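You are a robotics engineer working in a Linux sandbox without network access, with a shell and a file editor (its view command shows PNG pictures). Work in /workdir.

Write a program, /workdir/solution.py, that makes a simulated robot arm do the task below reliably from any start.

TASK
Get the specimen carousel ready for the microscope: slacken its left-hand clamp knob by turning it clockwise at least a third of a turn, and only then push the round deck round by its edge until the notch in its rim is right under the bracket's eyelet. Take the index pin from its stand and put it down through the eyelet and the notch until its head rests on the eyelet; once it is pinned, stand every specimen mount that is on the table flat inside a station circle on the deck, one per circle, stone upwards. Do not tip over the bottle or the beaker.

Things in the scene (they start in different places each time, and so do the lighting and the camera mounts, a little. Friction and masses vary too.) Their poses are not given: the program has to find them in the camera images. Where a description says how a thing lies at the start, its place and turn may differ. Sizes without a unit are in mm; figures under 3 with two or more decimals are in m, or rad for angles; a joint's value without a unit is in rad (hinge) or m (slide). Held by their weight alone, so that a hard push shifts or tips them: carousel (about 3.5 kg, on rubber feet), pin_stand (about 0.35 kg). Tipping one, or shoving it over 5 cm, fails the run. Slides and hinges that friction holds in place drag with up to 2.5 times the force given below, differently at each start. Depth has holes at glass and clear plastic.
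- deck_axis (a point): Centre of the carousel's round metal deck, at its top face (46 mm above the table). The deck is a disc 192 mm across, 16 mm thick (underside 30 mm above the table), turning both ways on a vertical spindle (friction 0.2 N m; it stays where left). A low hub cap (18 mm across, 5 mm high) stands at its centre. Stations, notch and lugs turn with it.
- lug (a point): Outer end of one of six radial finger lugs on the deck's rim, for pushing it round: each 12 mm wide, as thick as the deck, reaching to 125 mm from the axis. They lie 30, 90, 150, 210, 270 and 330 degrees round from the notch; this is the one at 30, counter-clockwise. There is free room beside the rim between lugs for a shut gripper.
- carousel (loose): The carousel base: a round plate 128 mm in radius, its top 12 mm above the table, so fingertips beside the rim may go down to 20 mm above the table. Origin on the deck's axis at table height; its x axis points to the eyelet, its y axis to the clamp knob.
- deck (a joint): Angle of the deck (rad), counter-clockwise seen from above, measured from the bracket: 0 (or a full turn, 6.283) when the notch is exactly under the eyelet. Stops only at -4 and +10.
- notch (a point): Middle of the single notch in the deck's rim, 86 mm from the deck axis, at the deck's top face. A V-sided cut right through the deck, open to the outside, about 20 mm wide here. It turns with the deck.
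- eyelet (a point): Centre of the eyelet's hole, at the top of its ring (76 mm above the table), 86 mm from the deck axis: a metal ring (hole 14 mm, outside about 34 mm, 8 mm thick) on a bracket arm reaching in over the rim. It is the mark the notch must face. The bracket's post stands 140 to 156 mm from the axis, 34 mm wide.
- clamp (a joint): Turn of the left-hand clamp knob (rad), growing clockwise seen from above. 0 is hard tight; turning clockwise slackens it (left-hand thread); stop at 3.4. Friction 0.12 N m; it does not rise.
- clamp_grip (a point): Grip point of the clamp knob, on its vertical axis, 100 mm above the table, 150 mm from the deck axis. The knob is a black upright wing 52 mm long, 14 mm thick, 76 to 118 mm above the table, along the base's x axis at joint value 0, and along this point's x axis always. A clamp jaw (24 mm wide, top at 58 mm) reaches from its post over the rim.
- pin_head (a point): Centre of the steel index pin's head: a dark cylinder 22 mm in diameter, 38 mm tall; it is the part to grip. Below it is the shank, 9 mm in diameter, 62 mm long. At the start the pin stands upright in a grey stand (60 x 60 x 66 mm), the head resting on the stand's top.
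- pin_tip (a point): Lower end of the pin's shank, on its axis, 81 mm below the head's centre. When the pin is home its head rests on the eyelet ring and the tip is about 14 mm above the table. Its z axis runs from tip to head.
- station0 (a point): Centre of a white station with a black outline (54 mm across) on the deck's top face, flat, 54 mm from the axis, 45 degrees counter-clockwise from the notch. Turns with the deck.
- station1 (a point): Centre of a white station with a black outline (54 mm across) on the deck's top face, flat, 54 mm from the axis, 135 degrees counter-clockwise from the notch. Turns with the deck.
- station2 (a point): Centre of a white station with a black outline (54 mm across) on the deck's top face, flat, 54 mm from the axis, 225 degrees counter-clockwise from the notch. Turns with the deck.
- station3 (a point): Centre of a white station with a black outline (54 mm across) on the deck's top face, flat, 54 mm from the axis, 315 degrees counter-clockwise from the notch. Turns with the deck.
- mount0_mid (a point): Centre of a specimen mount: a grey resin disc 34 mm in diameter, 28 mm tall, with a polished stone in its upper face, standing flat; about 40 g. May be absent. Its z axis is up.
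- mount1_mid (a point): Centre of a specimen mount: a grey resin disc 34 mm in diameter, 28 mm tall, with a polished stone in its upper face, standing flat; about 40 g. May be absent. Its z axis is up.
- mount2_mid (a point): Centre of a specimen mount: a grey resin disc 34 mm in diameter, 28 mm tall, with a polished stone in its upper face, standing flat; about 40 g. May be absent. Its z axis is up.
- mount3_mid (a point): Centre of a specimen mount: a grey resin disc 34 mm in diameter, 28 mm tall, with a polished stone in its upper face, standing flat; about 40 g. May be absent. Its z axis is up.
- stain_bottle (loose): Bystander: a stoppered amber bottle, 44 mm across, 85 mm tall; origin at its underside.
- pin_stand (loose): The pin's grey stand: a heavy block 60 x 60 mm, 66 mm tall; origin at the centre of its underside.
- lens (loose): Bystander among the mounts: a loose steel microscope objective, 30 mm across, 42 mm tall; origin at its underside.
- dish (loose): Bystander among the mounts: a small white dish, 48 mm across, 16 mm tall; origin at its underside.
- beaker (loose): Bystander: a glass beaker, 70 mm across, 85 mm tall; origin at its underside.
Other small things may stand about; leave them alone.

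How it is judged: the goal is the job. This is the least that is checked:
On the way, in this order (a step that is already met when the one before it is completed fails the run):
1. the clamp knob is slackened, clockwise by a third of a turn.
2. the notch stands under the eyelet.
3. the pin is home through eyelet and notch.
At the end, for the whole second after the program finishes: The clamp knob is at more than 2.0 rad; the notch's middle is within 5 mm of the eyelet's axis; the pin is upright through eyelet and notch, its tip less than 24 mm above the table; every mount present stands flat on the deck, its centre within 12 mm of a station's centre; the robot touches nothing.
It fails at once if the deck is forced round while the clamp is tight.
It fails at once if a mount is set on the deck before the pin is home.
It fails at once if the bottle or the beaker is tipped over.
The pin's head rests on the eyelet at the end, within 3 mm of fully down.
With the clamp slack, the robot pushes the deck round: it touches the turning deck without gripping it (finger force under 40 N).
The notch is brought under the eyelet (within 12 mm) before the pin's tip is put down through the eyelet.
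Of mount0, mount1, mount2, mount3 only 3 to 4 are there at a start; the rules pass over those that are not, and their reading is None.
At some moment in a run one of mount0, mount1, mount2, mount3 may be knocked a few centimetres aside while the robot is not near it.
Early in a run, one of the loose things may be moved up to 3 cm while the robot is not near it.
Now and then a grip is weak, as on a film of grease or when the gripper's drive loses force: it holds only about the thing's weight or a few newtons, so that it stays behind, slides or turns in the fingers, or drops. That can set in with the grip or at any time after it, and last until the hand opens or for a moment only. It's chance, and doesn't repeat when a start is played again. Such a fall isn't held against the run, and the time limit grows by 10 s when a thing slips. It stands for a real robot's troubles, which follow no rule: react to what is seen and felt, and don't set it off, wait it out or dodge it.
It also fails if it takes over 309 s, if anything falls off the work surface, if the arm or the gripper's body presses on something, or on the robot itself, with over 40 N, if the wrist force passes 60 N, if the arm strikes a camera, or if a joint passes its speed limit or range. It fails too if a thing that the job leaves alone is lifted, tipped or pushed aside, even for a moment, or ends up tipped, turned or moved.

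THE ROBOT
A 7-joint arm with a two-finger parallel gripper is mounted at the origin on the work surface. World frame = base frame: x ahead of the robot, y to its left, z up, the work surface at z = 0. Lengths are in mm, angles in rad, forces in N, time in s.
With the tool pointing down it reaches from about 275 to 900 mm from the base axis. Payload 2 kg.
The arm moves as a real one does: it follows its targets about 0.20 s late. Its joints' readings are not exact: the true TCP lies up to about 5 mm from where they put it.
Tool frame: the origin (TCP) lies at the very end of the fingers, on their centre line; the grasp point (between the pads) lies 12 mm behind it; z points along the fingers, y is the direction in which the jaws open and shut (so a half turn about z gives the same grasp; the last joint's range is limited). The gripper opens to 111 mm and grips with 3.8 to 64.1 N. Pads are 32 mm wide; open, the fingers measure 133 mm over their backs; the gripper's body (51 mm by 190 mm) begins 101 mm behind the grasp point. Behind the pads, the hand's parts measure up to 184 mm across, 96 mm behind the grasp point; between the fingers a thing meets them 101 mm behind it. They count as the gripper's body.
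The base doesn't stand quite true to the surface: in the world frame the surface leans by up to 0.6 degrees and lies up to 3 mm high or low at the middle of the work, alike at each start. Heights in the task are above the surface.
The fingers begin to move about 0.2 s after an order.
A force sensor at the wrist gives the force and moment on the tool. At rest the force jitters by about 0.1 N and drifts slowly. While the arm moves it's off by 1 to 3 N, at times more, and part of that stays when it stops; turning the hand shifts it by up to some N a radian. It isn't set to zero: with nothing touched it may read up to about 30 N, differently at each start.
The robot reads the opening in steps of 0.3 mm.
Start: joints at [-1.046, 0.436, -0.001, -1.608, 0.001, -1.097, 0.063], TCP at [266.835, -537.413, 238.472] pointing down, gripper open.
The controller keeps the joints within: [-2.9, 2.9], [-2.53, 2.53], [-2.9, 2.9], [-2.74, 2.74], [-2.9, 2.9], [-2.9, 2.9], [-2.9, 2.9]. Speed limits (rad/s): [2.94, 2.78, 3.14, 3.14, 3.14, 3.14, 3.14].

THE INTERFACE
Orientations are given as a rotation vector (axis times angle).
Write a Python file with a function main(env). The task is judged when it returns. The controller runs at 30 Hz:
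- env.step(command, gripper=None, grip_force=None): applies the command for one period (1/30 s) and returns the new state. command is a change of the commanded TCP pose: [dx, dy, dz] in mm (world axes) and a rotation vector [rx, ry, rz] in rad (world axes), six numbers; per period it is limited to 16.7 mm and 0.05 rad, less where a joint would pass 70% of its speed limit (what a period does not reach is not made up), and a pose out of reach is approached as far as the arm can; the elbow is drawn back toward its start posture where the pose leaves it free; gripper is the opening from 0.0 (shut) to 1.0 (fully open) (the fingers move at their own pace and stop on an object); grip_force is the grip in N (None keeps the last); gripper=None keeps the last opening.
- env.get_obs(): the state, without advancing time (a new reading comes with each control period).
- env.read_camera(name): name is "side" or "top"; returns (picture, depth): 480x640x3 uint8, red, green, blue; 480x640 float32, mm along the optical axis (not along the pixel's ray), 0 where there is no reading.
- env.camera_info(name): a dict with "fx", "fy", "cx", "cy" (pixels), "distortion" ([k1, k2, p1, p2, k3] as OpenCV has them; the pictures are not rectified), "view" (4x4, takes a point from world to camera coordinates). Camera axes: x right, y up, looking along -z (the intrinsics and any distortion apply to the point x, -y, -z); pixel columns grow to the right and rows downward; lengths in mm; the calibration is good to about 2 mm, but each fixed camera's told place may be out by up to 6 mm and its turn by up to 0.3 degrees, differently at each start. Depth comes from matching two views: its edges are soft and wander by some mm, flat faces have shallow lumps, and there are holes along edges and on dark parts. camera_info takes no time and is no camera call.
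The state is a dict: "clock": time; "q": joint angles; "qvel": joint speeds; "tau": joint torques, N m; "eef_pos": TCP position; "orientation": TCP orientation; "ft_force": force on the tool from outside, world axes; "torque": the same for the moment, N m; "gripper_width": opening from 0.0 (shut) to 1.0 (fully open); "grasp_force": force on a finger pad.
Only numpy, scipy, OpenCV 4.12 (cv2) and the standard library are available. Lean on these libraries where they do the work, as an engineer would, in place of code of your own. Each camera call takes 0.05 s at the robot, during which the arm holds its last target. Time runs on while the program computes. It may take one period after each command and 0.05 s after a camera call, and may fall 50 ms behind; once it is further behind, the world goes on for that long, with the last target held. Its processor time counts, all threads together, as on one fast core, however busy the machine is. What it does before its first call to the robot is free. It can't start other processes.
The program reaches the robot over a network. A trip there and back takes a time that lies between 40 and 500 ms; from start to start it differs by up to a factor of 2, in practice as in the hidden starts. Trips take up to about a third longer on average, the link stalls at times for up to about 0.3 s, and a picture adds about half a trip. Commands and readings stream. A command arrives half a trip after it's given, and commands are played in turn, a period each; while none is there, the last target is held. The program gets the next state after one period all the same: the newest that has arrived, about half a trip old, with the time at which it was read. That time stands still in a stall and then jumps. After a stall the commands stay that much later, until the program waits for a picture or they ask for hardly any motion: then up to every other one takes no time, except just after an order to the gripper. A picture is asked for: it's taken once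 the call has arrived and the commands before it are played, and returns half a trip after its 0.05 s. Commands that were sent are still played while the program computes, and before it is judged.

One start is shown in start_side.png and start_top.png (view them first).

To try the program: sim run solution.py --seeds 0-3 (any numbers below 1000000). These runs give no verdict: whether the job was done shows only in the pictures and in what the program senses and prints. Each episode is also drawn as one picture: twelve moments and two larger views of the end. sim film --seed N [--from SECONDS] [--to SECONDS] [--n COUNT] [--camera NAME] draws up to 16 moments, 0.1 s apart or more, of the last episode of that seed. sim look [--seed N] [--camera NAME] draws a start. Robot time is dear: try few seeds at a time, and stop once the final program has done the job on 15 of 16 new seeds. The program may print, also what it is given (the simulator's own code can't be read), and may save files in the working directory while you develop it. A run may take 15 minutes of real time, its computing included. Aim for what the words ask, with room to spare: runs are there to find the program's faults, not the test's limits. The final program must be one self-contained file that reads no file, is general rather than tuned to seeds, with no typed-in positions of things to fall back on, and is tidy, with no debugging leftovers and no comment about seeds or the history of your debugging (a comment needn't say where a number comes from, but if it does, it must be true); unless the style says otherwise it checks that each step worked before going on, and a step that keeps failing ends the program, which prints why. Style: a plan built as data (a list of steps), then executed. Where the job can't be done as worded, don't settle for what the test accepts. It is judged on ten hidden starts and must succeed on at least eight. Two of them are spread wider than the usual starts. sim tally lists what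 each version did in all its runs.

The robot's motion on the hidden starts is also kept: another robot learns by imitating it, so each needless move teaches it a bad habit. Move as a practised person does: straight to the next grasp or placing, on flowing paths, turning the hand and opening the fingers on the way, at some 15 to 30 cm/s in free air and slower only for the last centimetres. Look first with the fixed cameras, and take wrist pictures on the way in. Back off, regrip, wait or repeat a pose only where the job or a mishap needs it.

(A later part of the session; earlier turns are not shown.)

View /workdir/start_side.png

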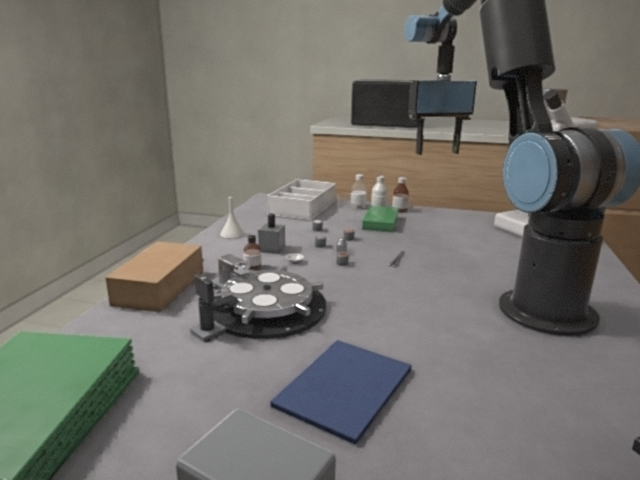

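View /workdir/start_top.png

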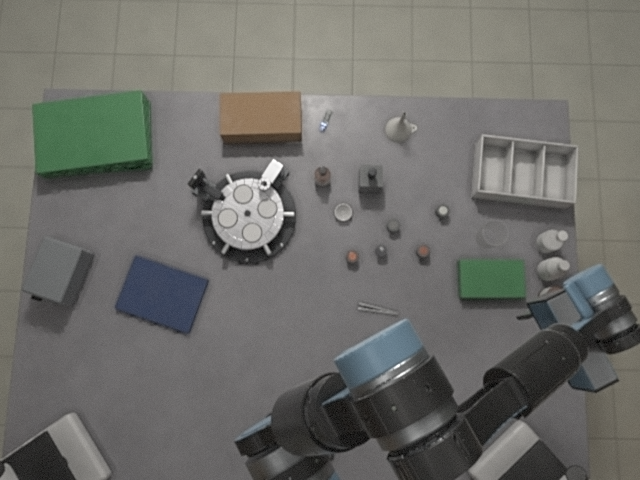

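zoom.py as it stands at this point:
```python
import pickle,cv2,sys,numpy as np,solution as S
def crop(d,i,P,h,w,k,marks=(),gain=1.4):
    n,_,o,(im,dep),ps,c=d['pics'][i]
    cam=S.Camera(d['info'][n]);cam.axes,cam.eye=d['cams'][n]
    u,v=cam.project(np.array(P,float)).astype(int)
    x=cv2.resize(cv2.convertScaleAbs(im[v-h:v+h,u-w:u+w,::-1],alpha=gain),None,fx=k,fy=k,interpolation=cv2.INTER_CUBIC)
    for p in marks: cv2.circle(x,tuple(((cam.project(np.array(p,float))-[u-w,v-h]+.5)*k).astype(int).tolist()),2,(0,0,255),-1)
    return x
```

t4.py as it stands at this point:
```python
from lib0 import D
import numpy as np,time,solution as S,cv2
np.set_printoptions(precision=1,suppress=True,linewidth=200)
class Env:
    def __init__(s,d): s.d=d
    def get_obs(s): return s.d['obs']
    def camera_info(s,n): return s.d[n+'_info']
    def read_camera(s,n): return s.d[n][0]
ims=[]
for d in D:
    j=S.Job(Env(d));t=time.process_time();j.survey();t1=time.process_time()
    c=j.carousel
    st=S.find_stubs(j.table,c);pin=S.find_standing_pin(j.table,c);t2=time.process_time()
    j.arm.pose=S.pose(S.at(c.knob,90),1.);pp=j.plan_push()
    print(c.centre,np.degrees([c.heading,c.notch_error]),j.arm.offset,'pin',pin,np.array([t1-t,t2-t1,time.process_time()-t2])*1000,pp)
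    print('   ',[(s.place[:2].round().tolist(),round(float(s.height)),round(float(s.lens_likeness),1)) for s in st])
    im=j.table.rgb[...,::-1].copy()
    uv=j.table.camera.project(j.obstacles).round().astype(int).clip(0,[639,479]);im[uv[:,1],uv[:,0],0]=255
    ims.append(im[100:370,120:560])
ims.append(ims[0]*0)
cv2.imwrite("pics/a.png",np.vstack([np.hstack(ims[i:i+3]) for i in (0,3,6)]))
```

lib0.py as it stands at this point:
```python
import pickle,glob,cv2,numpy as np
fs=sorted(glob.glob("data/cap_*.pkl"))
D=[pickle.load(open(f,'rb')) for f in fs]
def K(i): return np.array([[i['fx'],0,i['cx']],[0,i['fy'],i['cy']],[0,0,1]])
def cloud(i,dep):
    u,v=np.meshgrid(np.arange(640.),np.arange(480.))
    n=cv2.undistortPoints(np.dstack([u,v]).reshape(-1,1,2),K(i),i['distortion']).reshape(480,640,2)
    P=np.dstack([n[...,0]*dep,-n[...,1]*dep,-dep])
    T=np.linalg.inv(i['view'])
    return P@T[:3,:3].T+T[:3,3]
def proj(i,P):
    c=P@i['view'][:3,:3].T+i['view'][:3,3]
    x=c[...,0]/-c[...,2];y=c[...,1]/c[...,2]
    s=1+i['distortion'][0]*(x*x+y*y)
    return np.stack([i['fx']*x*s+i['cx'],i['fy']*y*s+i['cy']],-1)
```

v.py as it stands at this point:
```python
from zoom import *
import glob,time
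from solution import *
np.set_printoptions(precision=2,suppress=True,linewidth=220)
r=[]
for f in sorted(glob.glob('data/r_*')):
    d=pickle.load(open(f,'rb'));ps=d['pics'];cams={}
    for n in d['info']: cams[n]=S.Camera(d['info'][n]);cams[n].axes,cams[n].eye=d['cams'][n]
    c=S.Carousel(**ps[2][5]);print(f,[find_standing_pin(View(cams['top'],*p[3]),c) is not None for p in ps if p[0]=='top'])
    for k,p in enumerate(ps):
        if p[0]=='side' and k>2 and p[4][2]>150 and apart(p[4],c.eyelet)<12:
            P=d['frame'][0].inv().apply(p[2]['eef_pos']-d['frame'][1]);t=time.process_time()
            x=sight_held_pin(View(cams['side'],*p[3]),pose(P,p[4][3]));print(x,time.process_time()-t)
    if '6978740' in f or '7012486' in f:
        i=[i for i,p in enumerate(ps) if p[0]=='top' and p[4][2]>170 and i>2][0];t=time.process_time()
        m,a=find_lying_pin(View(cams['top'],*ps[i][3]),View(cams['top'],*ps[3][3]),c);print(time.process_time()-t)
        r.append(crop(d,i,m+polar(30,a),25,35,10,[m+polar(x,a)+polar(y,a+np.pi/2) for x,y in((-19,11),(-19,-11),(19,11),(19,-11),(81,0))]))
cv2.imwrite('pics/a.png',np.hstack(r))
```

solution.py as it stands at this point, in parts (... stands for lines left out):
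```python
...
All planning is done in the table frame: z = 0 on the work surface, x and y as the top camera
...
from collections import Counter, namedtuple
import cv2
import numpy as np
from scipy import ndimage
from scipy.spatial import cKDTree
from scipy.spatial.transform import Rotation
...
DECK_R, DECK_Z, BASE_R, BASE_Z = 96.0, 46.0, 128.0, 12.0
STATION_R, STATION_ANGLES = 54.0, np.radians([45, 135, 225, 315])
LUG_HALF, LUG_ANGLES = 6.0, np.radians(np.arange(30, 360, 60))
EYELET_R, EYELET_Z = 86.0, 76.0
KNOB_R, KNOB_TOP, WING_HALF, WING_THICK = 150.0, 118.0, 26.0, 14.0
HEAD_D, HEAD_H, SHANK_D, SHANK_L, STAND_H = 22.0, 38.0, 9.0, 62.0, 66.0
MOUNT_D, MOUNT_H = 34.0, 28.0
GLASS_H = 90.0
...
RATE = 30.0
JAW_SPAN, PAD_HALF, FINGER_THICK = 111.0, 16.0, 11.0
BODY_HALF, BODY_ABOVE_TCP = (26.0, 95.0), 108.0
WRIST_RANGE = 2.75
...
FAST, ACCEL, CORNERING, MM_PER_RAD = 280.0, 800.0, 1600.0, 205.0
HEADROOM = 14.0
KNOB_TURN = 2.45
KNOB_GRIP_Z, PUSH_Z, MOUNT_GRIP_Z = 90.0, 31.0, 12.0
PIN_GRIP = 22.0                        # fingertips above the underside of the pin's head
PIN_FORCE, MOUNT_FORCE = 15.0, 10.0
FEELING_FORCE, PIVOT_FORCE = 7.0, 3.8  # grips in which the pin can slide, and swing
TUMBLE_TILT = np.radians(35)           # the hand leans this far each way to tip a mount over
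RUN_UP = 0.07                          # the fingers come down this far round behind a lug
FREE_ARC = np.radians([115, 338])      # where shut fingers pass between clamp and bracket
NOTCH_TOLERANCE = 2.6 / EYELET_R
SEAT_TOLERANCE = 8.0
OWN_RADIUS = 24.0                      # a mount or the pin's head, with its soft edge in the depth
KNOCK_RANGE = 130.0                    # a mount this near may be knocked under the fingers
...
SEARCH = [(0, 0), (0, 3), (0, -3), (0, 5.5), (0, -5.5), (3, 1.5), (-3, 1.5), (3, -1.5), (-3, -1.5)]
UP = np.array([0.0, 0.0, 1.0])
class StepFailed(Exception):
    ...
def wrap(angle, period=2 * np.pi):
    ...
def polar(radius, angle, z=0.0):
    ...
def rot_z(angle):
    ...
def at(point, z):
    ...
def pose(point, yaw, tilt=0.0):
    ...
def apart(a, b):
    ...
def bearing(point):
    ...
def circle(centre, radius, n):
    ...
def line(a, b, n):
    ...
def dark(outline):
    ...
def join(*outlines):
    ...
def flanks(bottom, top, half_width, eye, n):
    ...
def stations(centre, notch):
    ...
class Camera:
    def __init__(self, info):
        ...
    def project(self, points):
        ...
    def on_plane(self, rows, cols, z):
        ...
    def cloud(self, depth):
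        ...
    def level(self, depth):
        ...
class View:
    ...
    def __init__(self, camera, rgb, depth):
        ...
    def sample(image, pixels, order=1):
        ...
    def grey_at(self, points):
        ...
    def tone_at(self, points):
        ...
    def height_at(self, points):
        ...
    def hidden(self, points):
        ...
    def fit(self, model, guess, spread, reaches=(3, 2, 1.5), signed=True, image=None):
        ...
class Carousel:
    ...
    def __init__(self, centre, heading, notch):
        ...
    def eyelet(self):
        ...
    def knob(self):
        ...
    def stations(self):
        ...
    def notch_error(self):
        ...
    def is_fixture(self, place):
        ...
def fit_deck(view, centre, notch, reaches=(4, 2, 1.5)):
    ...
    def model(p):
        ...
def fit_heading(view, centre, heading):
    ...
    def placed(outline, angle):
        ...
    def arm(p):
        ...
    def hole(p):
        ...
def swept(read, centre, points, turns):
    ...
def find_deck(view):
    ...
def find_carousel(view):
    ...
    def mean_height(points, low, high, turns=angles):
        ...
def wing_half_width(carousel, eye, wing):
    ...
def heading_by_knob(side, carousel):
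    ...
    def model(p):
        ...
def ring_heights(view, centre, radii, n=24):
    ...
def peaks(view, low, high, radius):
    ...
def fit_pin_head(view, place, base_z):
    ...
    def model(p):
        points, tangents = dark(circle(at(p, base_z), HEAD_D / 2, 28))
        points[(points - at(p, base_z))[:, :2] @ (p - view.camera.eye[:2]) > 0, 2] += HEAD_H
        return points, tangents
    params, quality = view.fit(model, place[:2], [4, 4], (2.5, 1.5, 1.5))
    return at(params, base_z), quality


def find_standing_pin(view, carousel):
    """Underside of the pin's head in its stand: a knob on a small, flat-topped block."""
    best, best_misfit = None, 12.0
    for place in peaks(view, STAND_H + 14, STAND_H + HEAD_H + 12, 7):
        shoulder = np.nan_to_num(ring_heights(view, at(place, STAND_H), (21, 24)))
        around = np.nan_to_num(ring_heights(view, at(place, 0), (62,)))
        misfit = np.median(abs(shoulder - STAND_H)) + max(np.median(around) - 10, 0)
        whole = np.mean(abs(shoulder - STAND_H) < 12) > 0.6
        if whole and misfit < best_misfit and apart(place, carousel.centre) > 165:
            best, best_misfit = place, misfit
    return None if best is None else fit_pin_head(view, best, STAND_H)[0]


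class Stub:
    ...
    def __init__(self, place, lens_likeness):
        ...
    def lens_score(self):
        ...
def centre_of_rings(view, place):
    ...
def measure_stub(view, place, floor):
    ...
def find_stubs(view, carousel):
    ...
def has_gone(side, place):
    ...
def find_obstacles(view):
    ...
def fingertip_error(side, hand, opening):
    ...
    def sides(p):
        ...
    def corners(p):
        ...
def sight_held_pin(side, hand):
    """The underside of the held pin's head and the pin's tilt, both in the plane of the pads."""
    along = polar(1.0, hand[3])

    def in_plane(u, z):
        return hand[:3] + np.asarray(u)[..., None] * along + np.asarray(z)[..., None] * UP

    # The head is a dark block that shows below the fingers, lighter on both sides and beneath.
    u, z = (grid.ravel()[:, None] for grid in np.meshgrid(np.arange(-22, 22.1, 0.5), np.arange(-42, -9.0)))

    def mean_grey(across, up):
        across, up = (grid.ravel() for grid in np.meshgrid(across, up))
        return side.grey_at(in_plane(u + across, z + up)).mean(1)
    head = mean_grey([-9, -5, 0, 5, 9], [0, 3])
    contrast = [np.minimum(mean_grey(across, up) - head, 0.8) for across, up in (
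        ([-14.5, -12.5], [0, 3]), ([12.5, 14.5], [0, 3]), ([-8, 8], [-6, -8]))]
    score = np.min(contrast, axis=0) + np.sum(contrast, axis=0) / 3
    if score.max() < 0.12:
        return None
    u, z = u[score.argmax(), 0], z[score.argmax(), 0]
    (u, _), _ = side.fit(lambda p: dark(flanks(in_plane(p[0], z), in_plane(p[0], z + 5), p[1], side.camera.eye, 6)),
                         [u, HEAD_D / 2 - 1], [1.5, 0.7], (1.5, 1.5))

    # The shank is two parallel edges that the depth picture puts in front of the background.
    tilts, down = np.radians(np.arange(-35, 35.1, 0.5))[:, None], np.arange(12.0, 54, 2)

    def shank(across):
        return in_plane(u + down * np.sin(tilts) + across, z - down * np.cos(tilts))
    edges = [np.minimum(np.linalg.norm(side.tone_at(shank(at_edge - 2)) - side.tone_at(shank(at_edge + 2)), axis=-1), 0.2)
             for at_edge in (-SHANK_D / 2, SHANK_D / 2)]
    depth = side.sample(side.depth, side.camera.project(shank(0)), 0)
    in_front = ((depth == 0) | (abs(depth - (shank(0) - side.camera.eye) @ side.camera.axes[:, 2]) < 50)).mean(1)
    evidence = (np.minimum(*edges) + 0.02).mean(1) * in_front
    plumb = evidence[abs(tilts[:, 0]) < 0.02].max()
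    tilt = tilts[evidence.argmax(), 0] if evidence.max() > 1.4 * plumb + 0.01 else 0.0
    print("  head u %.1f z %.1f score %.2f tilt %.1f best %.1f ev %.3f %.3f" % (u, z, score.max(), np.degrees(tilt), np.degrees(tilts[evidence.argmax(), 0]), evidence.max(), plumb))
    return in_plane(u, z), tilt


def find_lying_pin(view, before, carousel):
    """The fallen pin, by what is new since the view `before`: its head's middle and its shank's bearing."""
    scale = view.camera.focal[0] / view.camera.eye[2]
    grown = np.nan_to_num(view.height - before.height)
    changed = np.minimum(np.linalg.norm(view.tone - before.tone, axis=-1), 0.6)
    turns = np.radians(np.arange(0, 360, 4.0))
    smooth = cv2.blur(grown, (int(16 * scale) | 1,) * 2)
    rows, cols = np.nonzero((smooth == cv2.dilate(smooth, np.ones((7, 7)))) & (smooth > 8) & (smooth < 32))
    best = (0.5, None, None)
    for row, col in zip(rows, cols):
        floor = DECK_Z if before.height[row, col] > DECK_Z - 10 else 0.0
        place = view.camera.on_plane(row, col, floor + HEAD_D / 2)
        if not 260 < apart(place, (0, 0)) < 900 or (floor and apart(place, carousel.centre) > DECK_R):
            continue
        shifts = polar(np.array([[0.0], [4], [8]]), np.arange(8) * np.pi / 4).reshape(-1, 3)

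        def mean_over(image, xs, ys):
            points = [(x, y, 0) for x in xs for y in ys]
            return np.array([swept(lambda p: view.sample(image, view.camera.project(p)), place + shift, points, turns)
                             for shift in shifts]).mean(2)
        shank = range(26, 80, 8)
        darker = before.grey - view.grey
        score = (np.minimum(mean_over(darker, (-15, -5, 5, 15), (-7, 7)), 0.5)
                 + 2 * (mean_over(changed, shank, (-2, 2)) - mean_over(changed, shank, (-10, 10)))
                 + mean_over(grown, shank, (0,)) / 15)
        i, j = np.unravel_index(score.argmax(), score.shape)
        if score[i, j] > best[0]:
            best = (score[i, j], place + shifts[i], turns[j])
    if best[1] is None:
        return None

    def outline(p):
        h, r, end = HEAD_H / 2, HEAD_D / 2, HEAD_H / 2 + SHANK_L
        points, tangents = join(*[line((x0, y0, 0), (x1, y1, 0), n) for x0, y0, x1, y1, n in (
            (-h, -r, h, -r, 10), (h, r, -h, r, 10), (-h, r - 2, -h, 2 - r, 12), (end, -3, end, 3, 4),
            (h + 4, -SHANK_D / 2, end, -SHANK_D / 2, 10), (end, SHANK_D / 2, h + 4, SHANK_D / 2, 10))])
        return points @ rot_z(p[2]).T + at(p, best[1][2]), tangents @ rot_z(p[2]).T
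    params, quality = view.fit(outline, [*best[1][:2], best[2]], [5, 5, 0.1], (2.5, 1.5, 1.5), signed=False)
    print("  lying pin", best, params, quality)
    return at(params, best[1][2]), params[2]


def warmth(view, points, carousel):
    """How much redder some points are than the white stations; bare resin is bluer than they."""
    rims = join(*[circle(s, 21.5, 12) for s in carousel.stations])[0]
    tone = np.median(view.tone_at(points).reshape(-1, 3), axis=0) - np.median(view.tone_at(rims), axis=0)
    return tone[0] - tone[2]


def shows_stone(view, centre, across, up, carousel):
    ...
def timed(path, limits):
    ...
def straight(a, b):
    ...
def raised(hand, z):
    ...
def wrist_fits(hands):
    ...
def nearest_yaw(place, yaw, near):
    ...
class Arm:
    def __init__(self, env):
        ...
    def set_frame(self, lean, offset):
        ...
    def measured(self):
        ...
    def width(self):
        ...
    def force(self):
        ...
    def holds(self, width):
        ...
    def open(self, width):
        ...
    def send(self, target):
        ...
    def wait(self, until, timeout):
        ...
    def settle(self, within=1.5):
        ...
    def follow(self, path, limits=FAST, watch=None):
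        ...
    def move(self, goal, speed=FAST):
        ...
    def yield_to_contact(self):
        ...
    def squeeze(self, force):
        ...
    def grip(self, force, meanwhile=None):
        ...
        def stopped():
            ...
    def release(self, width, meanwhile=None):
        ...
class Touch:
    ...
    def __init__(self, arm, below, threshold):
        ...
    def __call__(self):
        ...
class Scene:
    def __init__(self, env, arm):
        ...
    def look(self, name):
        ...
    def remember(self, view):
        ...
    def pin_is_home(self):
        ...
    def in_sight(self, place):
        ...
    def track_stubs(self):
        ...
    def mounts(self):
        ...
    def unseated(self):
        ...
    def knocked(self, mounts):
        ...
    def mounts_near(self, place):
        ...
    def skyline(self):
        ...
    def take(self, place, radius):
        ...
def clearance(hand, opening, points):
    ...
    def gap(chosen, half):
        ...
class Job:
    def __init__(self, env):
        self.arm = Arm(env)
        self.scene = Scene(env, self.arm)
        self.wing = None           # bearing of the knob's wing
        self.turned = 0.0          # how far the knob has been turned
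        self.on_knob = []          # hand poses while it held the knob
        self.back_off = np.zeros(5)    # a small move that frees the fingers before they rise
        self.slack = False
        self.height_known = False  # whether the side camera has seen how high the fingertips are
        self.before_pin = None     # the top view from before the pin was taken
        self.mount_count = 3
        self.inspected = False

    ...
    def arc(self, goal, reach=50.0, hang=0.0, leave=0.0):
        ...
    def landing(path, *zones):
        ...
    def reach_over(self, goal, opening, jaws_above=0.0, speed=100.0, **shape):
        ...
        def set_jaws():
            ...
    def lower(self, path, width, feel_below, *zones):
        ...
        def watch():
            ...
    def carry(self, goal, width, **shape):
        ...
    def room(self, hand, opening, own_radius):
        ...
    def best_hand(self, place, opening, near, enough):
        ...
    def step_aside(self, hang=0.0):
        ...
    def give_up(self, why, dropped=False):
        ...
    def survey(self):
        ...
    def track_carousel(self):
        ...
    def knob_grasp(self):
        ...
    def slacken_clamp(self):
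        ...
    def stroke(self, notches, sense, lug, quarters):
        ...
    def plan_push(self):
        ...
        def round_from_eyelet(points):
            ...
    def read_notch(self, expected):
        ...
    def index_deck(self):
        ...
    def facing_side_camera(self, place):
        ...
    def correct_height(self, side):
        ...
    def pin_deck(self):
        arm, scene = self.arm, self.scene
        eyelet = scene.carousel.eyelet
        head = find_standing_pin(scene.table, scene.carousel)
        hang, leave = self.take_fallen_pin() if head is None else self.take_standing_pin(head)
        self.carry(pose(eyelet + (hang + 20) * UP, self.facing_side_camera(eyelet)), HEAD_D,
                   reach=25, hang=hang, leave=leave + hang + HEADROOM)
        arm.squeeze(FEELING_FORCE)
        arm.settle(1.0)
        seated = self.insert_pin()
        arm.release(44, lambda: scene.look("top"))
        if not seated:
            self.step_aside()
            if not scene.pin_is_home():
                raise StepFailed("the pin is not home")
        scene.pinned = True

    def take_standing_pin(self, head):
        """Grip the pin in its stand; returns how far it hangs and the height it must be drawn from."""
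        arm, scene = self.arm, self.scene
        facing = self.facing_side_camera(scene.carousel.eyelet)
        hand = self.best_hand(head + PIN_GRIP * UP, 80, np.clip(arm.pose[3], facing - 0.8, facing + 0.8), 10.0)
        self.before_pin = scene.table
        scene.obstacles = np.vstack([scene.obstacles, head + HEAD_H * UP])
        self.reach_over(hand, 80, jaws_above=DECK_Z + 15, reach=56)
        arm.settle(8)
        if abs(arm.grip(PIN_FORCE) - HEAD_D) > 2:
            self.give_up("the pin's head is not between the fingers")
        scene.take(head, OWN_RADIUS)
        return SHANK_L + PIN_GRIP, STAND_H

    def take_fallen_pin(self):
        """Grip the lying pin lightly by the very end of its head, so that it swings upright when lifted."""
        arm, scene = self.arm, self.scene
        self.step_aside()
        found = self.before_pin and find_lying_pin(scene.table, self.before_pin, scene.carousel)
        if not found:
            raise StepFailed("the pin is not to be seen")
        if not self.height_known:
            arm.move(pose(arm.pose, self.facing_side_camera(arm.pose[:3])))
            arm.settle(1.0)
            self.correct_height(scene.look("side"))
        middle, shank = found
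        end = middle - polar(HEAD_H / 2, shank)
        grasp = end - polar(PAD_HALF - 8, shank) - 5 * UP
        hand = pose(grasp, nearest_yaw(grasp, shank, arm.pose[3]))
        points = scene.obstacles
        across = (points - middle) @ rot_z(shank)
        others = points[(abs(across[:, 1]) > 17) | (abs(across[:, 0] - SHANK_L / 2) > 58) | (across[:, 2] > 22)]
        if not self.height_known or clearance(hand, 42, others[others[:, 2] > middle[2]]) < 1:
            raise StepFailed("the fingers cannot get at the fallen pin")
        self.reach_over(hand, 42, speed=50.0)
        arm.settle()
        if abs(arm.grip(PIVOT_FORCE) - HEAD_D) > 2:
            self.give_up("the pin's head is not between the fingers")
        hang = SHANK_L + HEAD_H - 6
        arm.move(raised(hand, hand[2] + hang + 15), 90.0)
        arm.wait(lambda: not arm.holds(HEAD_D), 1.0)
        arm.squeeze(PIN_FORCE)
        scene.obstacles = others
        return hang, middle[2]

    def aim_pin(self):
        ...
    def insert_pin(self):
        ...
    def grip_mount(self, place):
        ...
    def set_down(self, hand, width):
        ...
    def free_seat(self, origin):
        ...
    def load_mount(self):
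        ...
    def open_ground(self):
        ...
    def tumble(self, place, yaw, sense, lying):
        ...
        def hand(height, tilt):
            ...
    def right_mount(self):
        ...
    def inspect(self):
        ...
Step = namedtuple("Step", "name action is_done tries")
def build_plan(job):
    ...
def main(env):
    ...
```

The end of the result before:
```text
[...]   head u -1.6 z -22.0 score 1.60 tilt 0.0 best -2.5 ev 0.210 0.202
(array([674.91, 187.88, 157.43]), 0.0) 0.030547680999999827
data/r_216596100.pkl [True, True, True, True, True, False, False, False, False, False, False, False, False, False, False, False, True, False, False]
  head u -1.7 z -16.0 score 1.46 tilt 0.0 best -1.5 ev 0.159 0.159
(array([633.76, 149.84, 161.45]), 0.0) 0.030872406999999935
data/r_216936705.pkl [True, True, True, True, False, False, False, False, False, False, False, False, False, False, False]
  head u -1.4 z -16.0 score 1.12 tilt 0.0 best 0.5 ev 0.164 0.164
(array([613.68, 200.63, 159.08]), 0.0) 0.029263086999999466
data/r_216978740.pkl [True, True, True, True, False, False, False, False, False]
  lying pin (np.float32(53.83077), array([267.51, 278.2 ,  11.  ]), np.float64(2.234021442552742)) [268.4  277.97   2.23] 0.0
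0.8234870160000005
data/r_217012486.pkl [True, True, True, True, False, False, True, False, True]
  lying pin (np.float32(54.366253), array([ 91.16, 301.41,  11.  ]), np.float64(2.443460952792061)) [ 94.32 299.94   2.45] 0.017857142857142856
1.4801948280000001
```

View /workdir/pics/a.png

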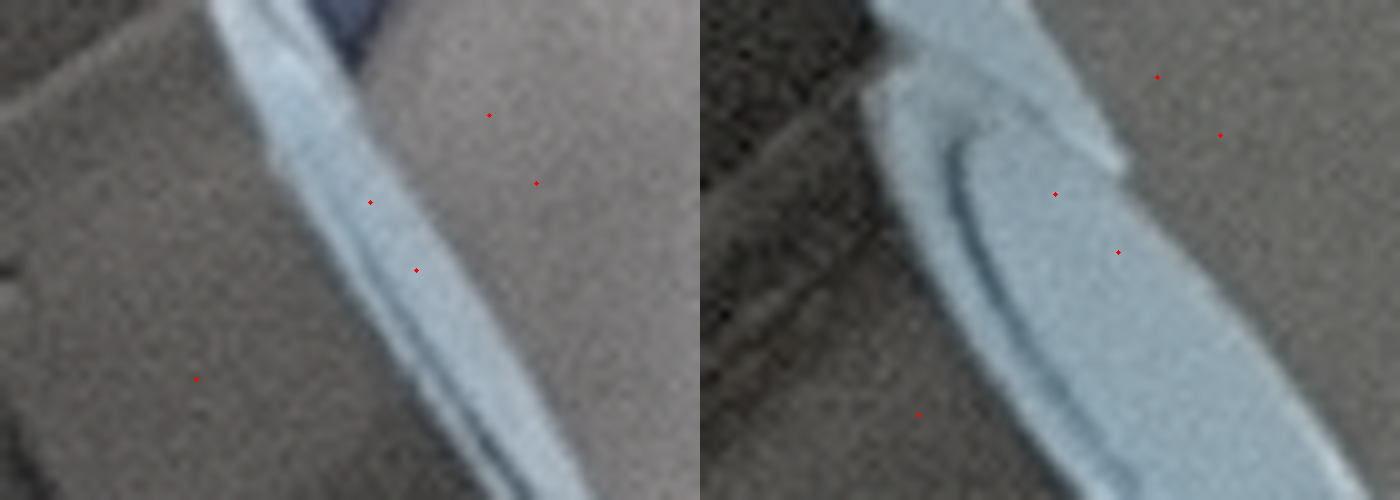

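```bash
cd /workdir; cat > rp.py <<'E'
import pickle,numpy as np,solution as S
def replay(f):
    d=pickle.load(open(f,'rb'))
    class Env:
        i=0
        def get_obs(s): return d['pics'][max(s.i-1,0)][2]
        def camera_info(s,n): return d['info'][n]
        def read_camera(s,n): s.i+=1;return d['pics'][s.i-1][3]
    e=Env();j=S.Job(e);j.survey();j.arm.lean,j.arm.offset=d['frame']
    for k,p in enumerate(d['pics']):
        if k<2: continue
        j.arm.pose=p[4];j.scene.carousel=S.Carousel(**p[5]);yield d,k,p,j,j.scene.look(p[0])
E
cat > v.py <<'E'
from zoom import *
from rp import replay
import glob,time
from solution import *
np.set_printoptions(precision=2,suppress=True,linewidth=220)
r=[]
for f in sorted(glob.glob('data/r_*'))[2:]:
  out=[];done=0
  for d,k,p,j,v in replay(f):
    c=j.scene.carousel
    if p[0]=='top':
        x=find_standing_pin(j.scene.table,c);out.append(x is not None and x[:2].round().tolist())
        if k==4: before=j.scene.table
        if ('6978740' in f or '7012486' in f) and p[4][2]>170 and not done:
            done=1;t=time.process_time()
            m,a=find_lying_pin(j.scene.table,before,c);print(time.process_time()-t)
            r.append(crop(d,k,m+polar(30,a),25,35,10,[m+polar(x,a)+polar(y,a+np.pi/2) for x,y in((-19,11),(-19,-11),(19,11),(19,-11),(81,0))]))
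    elif p[4][2]>150 and apart(p[4],c.eyelet)<12:
        h=j.arm.measured;al=polar(1.,h[3])
        print(np.round([[ (np.exp(v.grey_at((h[:3]+u*al+z*UP)[None]))-20)[0] for u in range(-20,21,2)] for z in range(-10,-30,-3)]).astype(int))
        sight_held_pin(v,h)
  print(f,out)
cv2.imwrite('pics/a.png',np.hstack(r))
E
python3 v.py
```

View /workdir/pics/a.png

```text
[[106 104 101  99  98  95  88  71  49  36  32  29  29  32  30  32  44  66  87  98 109]
 [105 103 103 103 103 102  96  78  53  39  36  35  34  35  34  35  46  65  83  95 111]
 [101  96  98  98  97  98  96  81  59  45  40  39  37  40  42  46  53  64  77  88 101]
 [ 97  91  89  89  90  96 100  95  83  71  63  57  52  54  59  64  65  65  69  79  88]
 [105 103 102 101 101 103 105 105 101  95  90  82  74  72  73  72  67  64  68  78  87]
 [107 107 106 106 105 104 103 100  96  94  95  92  84  77  71  66  61  61  67  81  92]
 [103 103 102 102  99  95  90  84  79  81  90  95  92  82  72  65  60  60  70  83  94]]
  head u 4.1 z -13.0 score 1.03 tilt 0.0 best -2.0 ev 0.211 0.210
data/r_216364680.pkl [[685.0, -112.0], [689.0, -110.0], [685.0, -111.0], False, False, [452.0, -656.0], False, False, [453.0, -661.0], False, False, False, False]
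[[146 146 144 132 108  78  58  49  47  44  43  43  45  57  85 117 136 140 143 143 143]
 [145 146 145 136 113  83  62  52  49  47  45  44  45  58  89 122 140 145 144 143 143]
 [144 145 143 135 116  90  69  59  53  49  46  47  53  70 101 128 141 144 143 142 142]
 [143 143 143 140 132 116  99  82  66  58  57  67  84 104 125 139 143 142 142 142 142]
 [143 143 143 143 144 140 131 114  90  76  79  98 122 137 143 144 144 143 142 142 142]
 [143 143 142 144 146 145 140 124 100  84  87 107 130 143 146 145 144 144 143 143 142]
 [143 142 141 142 144 144 139 125 103  89  88 107 129 142 145 144 143 143 143 144 143]]
  head u -1.5 z -15.0 score 1.31 tilt 0.0 best 0.5 ev 0.199 0.199
data/r_216369253.pkl [[623.0, -130.0], [623.0, -130.0], [623.0, -130.0], False, [447.0, -660.0], False, False, False, False, False, False, False, False]
[[210 190 166 138 101  58  34  28  27  29  28  28  29  44  80 122 144 148 146 146 142]
 [213 205 183 149 105  60  35  33  32  32  31  31  31  47  82 125 149 153 152 151 150]
 [208 202 182 149 106  61  37  36  38  37  36  33  33  47  82 124 148 154 153 152 152]
 [188 176 160 138 104  64  39  35  38  37  37  34  35  50  86 126 148 154 153 153 153]
 [157 153 149 141 120  87  59  44  40  38  37  41  50  71 106 137 152 155 154 154 153]
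 [144 147 150 151 145 128 107  84  64  51  51  68  94 119 139 152 155 156 154 154 154]
 [149 151 153 156 157 155 145 122  93  76  77 102 132 150 156 156 155 154 153 153 153]]
  head u -1.6 z -22.0 score 1.60 tilt 0.0 best -2.5 ev 0.210 0.202
data/r_216371465.pkl [[564.0, -317.0], [564.0, -318.0], [564.0, -318.0], False, False, [455.0, -662.0], False, False, False, False, [455.0, -661.0], False, [452.0, -659.0]]
[[125 126 124 111  85  54  35  30  31  32  31  31  33  48  87 133 163 174 180 186 191]
 [125 126 126 117  91  59  38  32  32  33  30  28  31  47  84 126 152 158 158 158 163]
 [124 124 124 116  93  62  42  36  38  38  35  33  35  44  64  81  92  95  95  94  98]
 [124 125 125 118 103  80  60  49  44  42  42  46  54  61  63  59  58  59  59  58  58]
 [126 127 127 126 121 111  99  80  62  53  56  72  94 104  90  65  50  48  48  48  48]
 [128 127 128 129 130 129 121 102  79  68  73  94 117 124 105  73  52  47  47  47  48]
 [127 127 127 128 128 128 122 106  87  78  82 102 123 127 108  75  52  46  47  48  50]]
  head u -1.7 z -16.0 score 1.46 tilt 0.0 best -1.5 ev 0.159 0.159
data/r_216596100.pkl [[662.0, -184.0], [662.0, -184.0], [661.0, -185.0], [462.0, -658.0], False, False, False, False, False, False, False, False, False, False, False, [462.0, -656.0], False, False]
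[[ 68  73  86  89  65  39  30  29  27  26  27  26  37  72 112 132 137 138 139 140 140]
 [ 70  76  88  92  67  41  34  32  29  30  29  28  39  74 115 135 139 138 138 138 138]
 [ 71  75  84  85  65  43  35  32  31  30  29  27  38  71 109 130 133 133 134 135 136]
 [ 72  74  81  82  67  50  39  36  34  33  36  41  52  76 104 119 122 123 126 128 129]
 [ 72  74  81  88  85  76  68  62  58  54  62  74  86  97 107 111 112 114 117 119 121]
 [ 68  69  78  88  94  94  92  89  83  80  87  97 103 106 108 109 110 112 114 117 120]
 [ 63  65  75  87  93  96  97  97  94  89  91  99 103 104 106 108 110 114 118 121 124]]
  head u -1.4 z -16.0 score 1.12 tilt 0.0 best 0.5 ev 0.164 0.164
data/r_216936705.pkl [[701.0, -153.0], [702.0, -153.0], [703.0, -152.0], False, False, False, False, False, False, False, False, False, False, False]
  lying pin (np.float32(3.545667), array([-41.98, 622.07,  11.  ]), np.float64(4.118977034706618)) [-41.62 619.4    4.09] 0.07142857142857142
1.55246247
data/r_216978740.pkl [[608.0, -140.0], [605.0, -142.0], [607.0, -140.0], False, False, False, False, False]
  lying pin (np.float32(3.2334175), array([ 20.64, 670.23,  11.  ]), np.float64(3.839724354387525)) [ 16.94 668.64   3.85] 0.14285714285714285
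0.954849556000001
Traceback (most recent call last):
  File "/workdir/v.py", line 17, in <module>
    r.append(crop(d,k,m+polar(30,a),25,35,10,[m+polar(x,a)+polar(y,a+np.pi/2) for x,y in((-19,11),(-19,-11),(19,11),(19,-11),(81,0))]))
             ~~~~^^^^^^^^^^^^^^^^^^^^^^^^^^^^^^^^^^^^^^^^^^^^^^^^^^^^^^^^^^^^^^^^^^^^^^^^^^^^^^^^^^^^^^^^^^^^^^^^^^^^^^^^^^^^^^^^^^^^^
  File "/workdir/zoom.py", line 6, in crop
    x=cv2.resize(cv2.convertScaleAbs(im[v-h:v+h,u-w:u+w,::-1],alpha=gain),None,fx=k,fy=k,interpolation=cv2.INTER_CUBIC)
cv2.error: OpenCV(4.12.0) /io/opencv/modules/imgproc/src/resize.cpp:4208: error: (-215:Assertion failed) !ssize.empty() in function 'resize'
```

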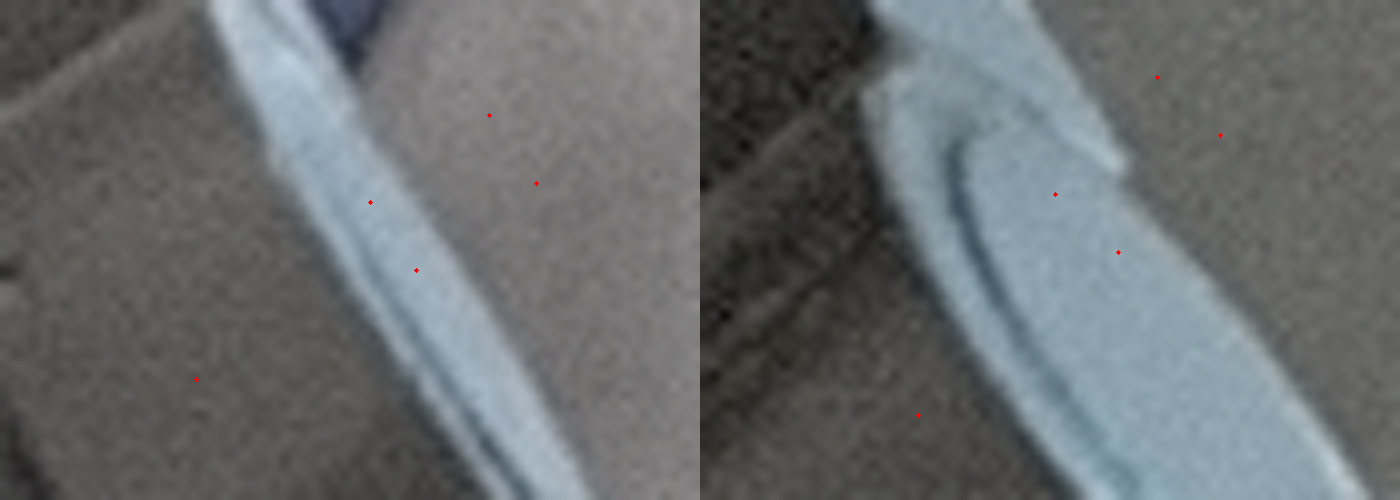

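```bash
cd /workdir; python3 - <<'E'
s=open('solution.py').read()
def cut(a,b,new=''):
    global s
    i=s.index(a);j=s.index(b,i) if b else len(s);s=s[:i]+new+s[j:]
def rep(a,b):
    global s
    assert a in s,a
    s=s.replace(a,b)
cut("    u, z = u[score.argmax(), 0]","    # The shank is two",'''    near_rim = bearing(side.camera.eye - hand[:3]) + np.radians([-55, -48, -41, 41, 48, 55])

    def outline(p):
        underside = in_plane(p[0], p[1])
        rim = underside + polar(p[2], near_rim), polar(1.0, near_rim + np.pi / 2)
        return dark(join(flanks(underside + UP, underside + 5 * UP, p[2], side.camera.eye, 6), rim))
    (u, z, _), _ = side.fit(outline, [u[score.argmax(), 0], z[score.argmax(), 0] - 2, HEAD_D / 2 - 1],
                            [2, 2.5, 0.7], (2, 1.5), image=np.exp(side.grey) / 100)

''')
rep("def find_lying_pin(view, before, carousel):","def find_lying_pin(view, before, carousel, stand):")
rep("grown = np.nan_to_num(view.height - before.height)","grown = np.clip(np.nan_to_num(view.height - before.height), -20, 40)")
rep("if not 260 < apart(place, (0, 0)) < 900 or (floor and apart(place, carousel.centre) > DECK_R):","""detour = apart(place, stand) + apart(place, carousel.eyelet) - apart(stand, carousel.eyelet)
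        if detour > 400 or (floor and apart(place, carousel.centre) > DECK_R):""")
rep("+ mean_over(grown, shank, (0,)) / 15)","+ np.minimum(mean_over(grown, shank, (0,)), 10) / 15)")
rep("find_lying_pin(scene.table, self.before_pin, scene.carousel)","find_lying_pin(scene.table, self.before_pin, scene.carousel, self.stand)")
rep("def find_standing_pin(view, carousel):","def find_standing_pin(view, carousel, stand=None):")
rep('''        whole = np.mean(abs(shoulder - STAND_H) < 12) > 0.6
        if whole and misfit < best_misfit and apart(place, carousel.centre) > 165:''','''        tones = view.grey_at(np.vstack([circle(at(place, STAND_H + 25), 5, 8)[0], circle(at(place, STAND_H), 24, 16)[0]]))
        darker = np.median(tones[:8]) < np.median(tones[8:]) + 0.05
        expected = apart(place, carousel.centre) > 165 if stand is None else apart(place, stand) < 60
        if expected and darker and misfit < best_misfit:''')
rep("head = find_standing_pin(scene.table, scene.carousel)","head = find_standing_pin(scene.table, scene.carousel, self.stand)")
rep("        self.before_pin = scene.table\n","        self.stand, self.before_pin = head, scene.table\n")
rep("        self.before_pin = None ","        self.stand = None          # where the pin was taken from\n        self.before_pin = None ")
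open('solution.py','w').write(s)
E
sed -i 's/find_lying_pin(j.scene.table,before,c)/find_lying_pin(j.scene.table,before,c,np.array(out[0]))/; /print(np.round(\[\[/d' v.py; python3 v.py; python3 t4.py 2>&1 | tail -1; python3 - <<'E'
from lib0 import D
import solution as S
class Env:
    def __init__(s,d): s.d=d
    def get_obs(s): return s.d['obs']
    def camera_info(s,n): return s.d[n+'_info']
    def read_camera(s,n): return s.d[n][0]
for d in D:
    j=S.Job(Env(d));j.survey();v=j.scene.table;p=S.find_standing_pin(v,j.scene.carousel)
    import numpy as np
    print(p, p is not None and np.median(v.grey_at(S.circle(S.at(p,91),5,8)[0]))-np.median(v.grey_at(S.circle(S.at(p,66),24,16)[0])))
E
```

View /workdir/pics/a.png

```text
  head u 4.2 z -15.6 score 1.03 tilt 0.0 best -4.0 ev 0.220 0.220
data/r_216364680.pkl [[685.0, -112.0], [689.0, -110.0], [685.0, -111.0], False, False, False, False, False, False, False, False, False, False]
  head u -1.5 z -16.3 score 1.31 tilt 0.0 best 2.0 ev 0.209 0.208
data/r_216369253.pkl [[623.0, -130.0], [623.0, -130.0], [623.0, -130.0], False, [447.0, -660.0], False, False, [447.0, -657.0], False, [450.0, -655.0], [447.0, -653.0], [450.0, -658.0], False]
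  head u -1.5 z -21.7 score 1.60 tilt 0.0 best -2.5 ev 0.210 0.205
data/r_216371465.pkl [[564.0, -317.0], [564.0, -318.0], [564.0, -318.0], False, False, [455.0, -662.0], [452.0, -662.0], False, False, [452.0, -659.0], False, [454.0, -660.0], [452.0, -659.0]]
  head u -1.6 z -17.8 score 1.46 tilt 0.0 best -2.0 ev 0.153 0.153
data/r_216596100.pkl [[662.0, -184.0], [662.0, -184.0], [661.0, -185.0], [462.0, -658.0], False, False, [462.0, -658.0], False, False, False, False, False, False, False, False, [462.0, -656.0], [462.0, -655.0], False]
  head u -2.8 z -18.2 score 1.12 tilt 0.0 best -0.5 ev 0.192 0.192
data/r_216936705.pkl [[701.0, -153.0], [702.0, -153.0], [703.0, -152.0], False, False, False, [455.0, -661.0], False, False, False, False, False, False, False]
  lying pin (np.float32(1.3550024), array([735.08,  47.45,  11.  ]), np.float64(4.328416544945937)) [732.43  45.86   4.46] 0.7142857142857143
0.1867344649999998
data/r_216978740.pkl [[608.0, -140.0], [605.0, -142.0], [607.0, -140.0], False, False, False, False, False]
  lying pin (np.float32(1.5858359), array([622.63,   3.88,  11.  ]), np.float64(4.886921905584122)) [619.44   2.81   4.95] 0.5
0.26600357499999916
data/r_217012486.pkl [[662.0, -288.0], [662.0, -288.0], [662.0, -288.0], [452.0, -658.0], False, [455.0, -659.0], False, [454.0, -662.0]]
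AttributeError: 'Job' object has no attribute 'carousel'
[ 618.6421074  -236.61217553   66.        ] -0.2503791
[ 696.42995429 -100.04190782   66.        ] -0.37520742
[ 564.14263135 -316.78129138   66.        ] -0.4887328
[ 685.82741324 -110.97182272   66.        ] -0.43437243
[ 660.97112441 -186.19632392   66.        ] -0.47650433
[ 623.10918705 -130.25006594   66.        ] -0.33672333
[ 608.81730053 -141.02799612   66.        ] -0.32696915
[ 699.51752245 -153.35445254   66.        ] -0.29232693
```

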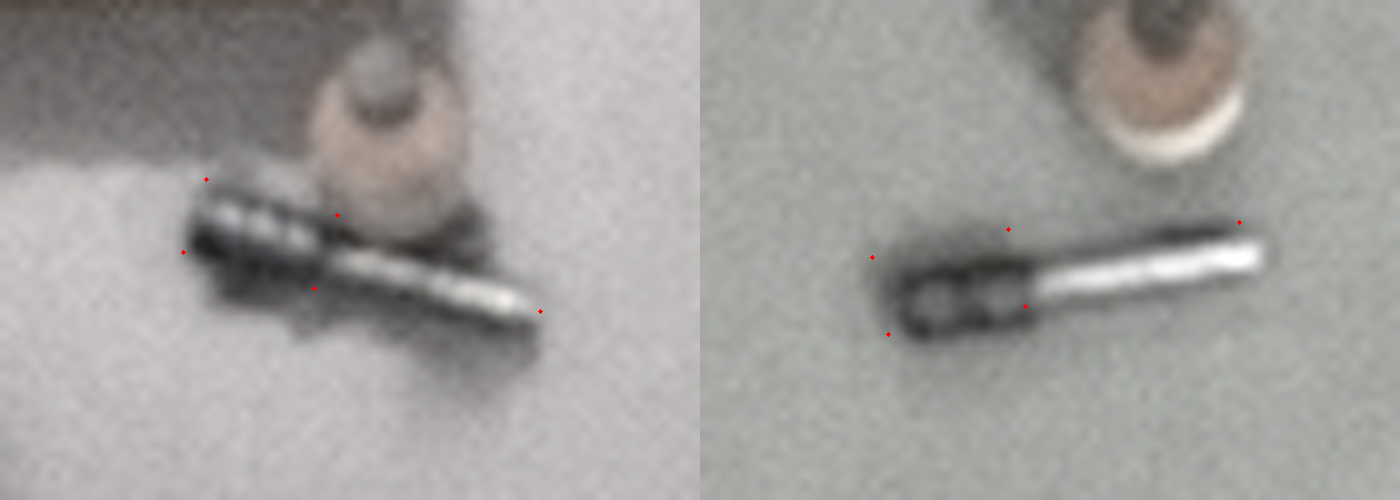

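```bash
cd /workdir; python3 - <<'E'
s=open('solution.py').read()
def cut(a,b,new=''):
    global s
    i=s.index(a);j=s.index(b,i) if b else len(s);s=s[:i]+new+s[j:]
s=s.replace("np.median(tones[8:]) + 0.05","np.median(tones[8:]) - 0.08")
cut("def find_lying_pin","def warmth",'''def find_lying_pin(view, before, carousel, stand):
    """The fallen pin among what is new since the view `before`: its head's middle and its shank's bearing."""
    grown = np.clip(np.nan_to_num(view.height - before.height), -20, 40)
    smooth = cv2.blur(grown, (5, 5))
    brightness = np.exp(view.grey)
    shank_xs, head_xs, half = np.arange(26, 80, 8), (-14, -7, 0, 7, 14), HEAD_H / 2

    def best_fit(place, reach, step, turns):
        grid = np.arange(-reach, reach + 0.1, step)
        middles = place + np.stack(np.meshgrid(grid, grid, [0.0]), -1).reshape(-1, 1, 1, 3)

        def mean(image, xs, ys):
            points = [(x, y, 0) for x in xs for y in ys]
            return swept(lambda p: view.sample(image, view.camera.project(p)), middles, points, turns).mean(-1)
        ground = np.median(view.sample(brightness, view.camera.project(circle(place, 40, 16)[0])))
        sides = [mean(brightness, head_xs, [13 * k]) - mean(brightness, head_xs, [8 * k]) for k in (1, -1)]
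        end = mean(brightness, [-half - 2.5], (-7, 0, 7)) - mean(brightness, [2.5 - half], (-7, 0, 7))
        core = mean(brightness, shank_xs, [0])
        shank = np.minimum(*[abs(core - mean(brightness, shank_xs, [7 * k])) for k in (1, -1)])
        head = ground - mean(brightness, head_xs, (-7, 7))
        score = (2 * np.minimum(*sides) + end + head + np.minimum(shank, 0.4 * ground)) / ground
        score += np.minimum(mean(grown, shank_xs, [0]), 8) / 15
        i, j = np.unravel_index(score.argmax(), score.shape)
        return score[i, j], middles[i, 0, 0], turns[j]

    fits = []
    for row, col in zip(*np.nonzero((smooth == cv2.dilate(smooth, np.ones((9, 9)))) & (smooth > 9) & (smooth < 32))):
        floor = DECK_Z if before.height[row, col] > DECK_Z - 10 else 0.0
        place = view.camera.on_plane(row, col, floor + HEAD_D / 2)
        detour = apart(place, stand) + apart(place, carousel.eyelet) - apart(stand, carousel.eyelet)
        if detour < 400 and not (floor and apart(place, carousel.centre) > DECK_R):
            fits.append(best_fit(place, 12, 3, np.radians(np.arange(0, 360, 6.0))))
    if not fits:
        return None
    _, middle, turn = max(fits, key=lambda fit: fit[0])
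    score, middle, turn = best_fit(middle, 4, 0.8, turn + np.radians(np.arange(-6, 6.1, 1.0)))
    print("  lying pin", [round(f[0], 2) for f in fits], score, middle, turn)
    return (middle, turn) if score > 0.8 else None


''')
open('solution.py','w').write(s)
E
python3 v.py | grep -A1 lying
```

View /workdir/pics/a.png

```text
  lying pin [np.float32(1.69), np.float32(1.33), np.float32(0.57), np.float32(0.98), np.float32(1.33), np.float32(0.96), np.float32(1.49), np.float32(1.45), np.float32(1.44)] 1.7607892 [732.08  45.85  11.  ] 4.468042885105484
0.46709452600000034
--
  lying pin [np.float32(0.58), np.float32(0.57), np.float32(0.66), np.float32(0.57), np.float32(1.01), np.float32(0.98), np.float32(1.62), np.float32(0.91), np.float32(1.17), np.float32(0.58), np.float32(1.23)] 1.7084818 [614.83   1.08  11.  ] 4.904375198104066
0.5298361690000011
```

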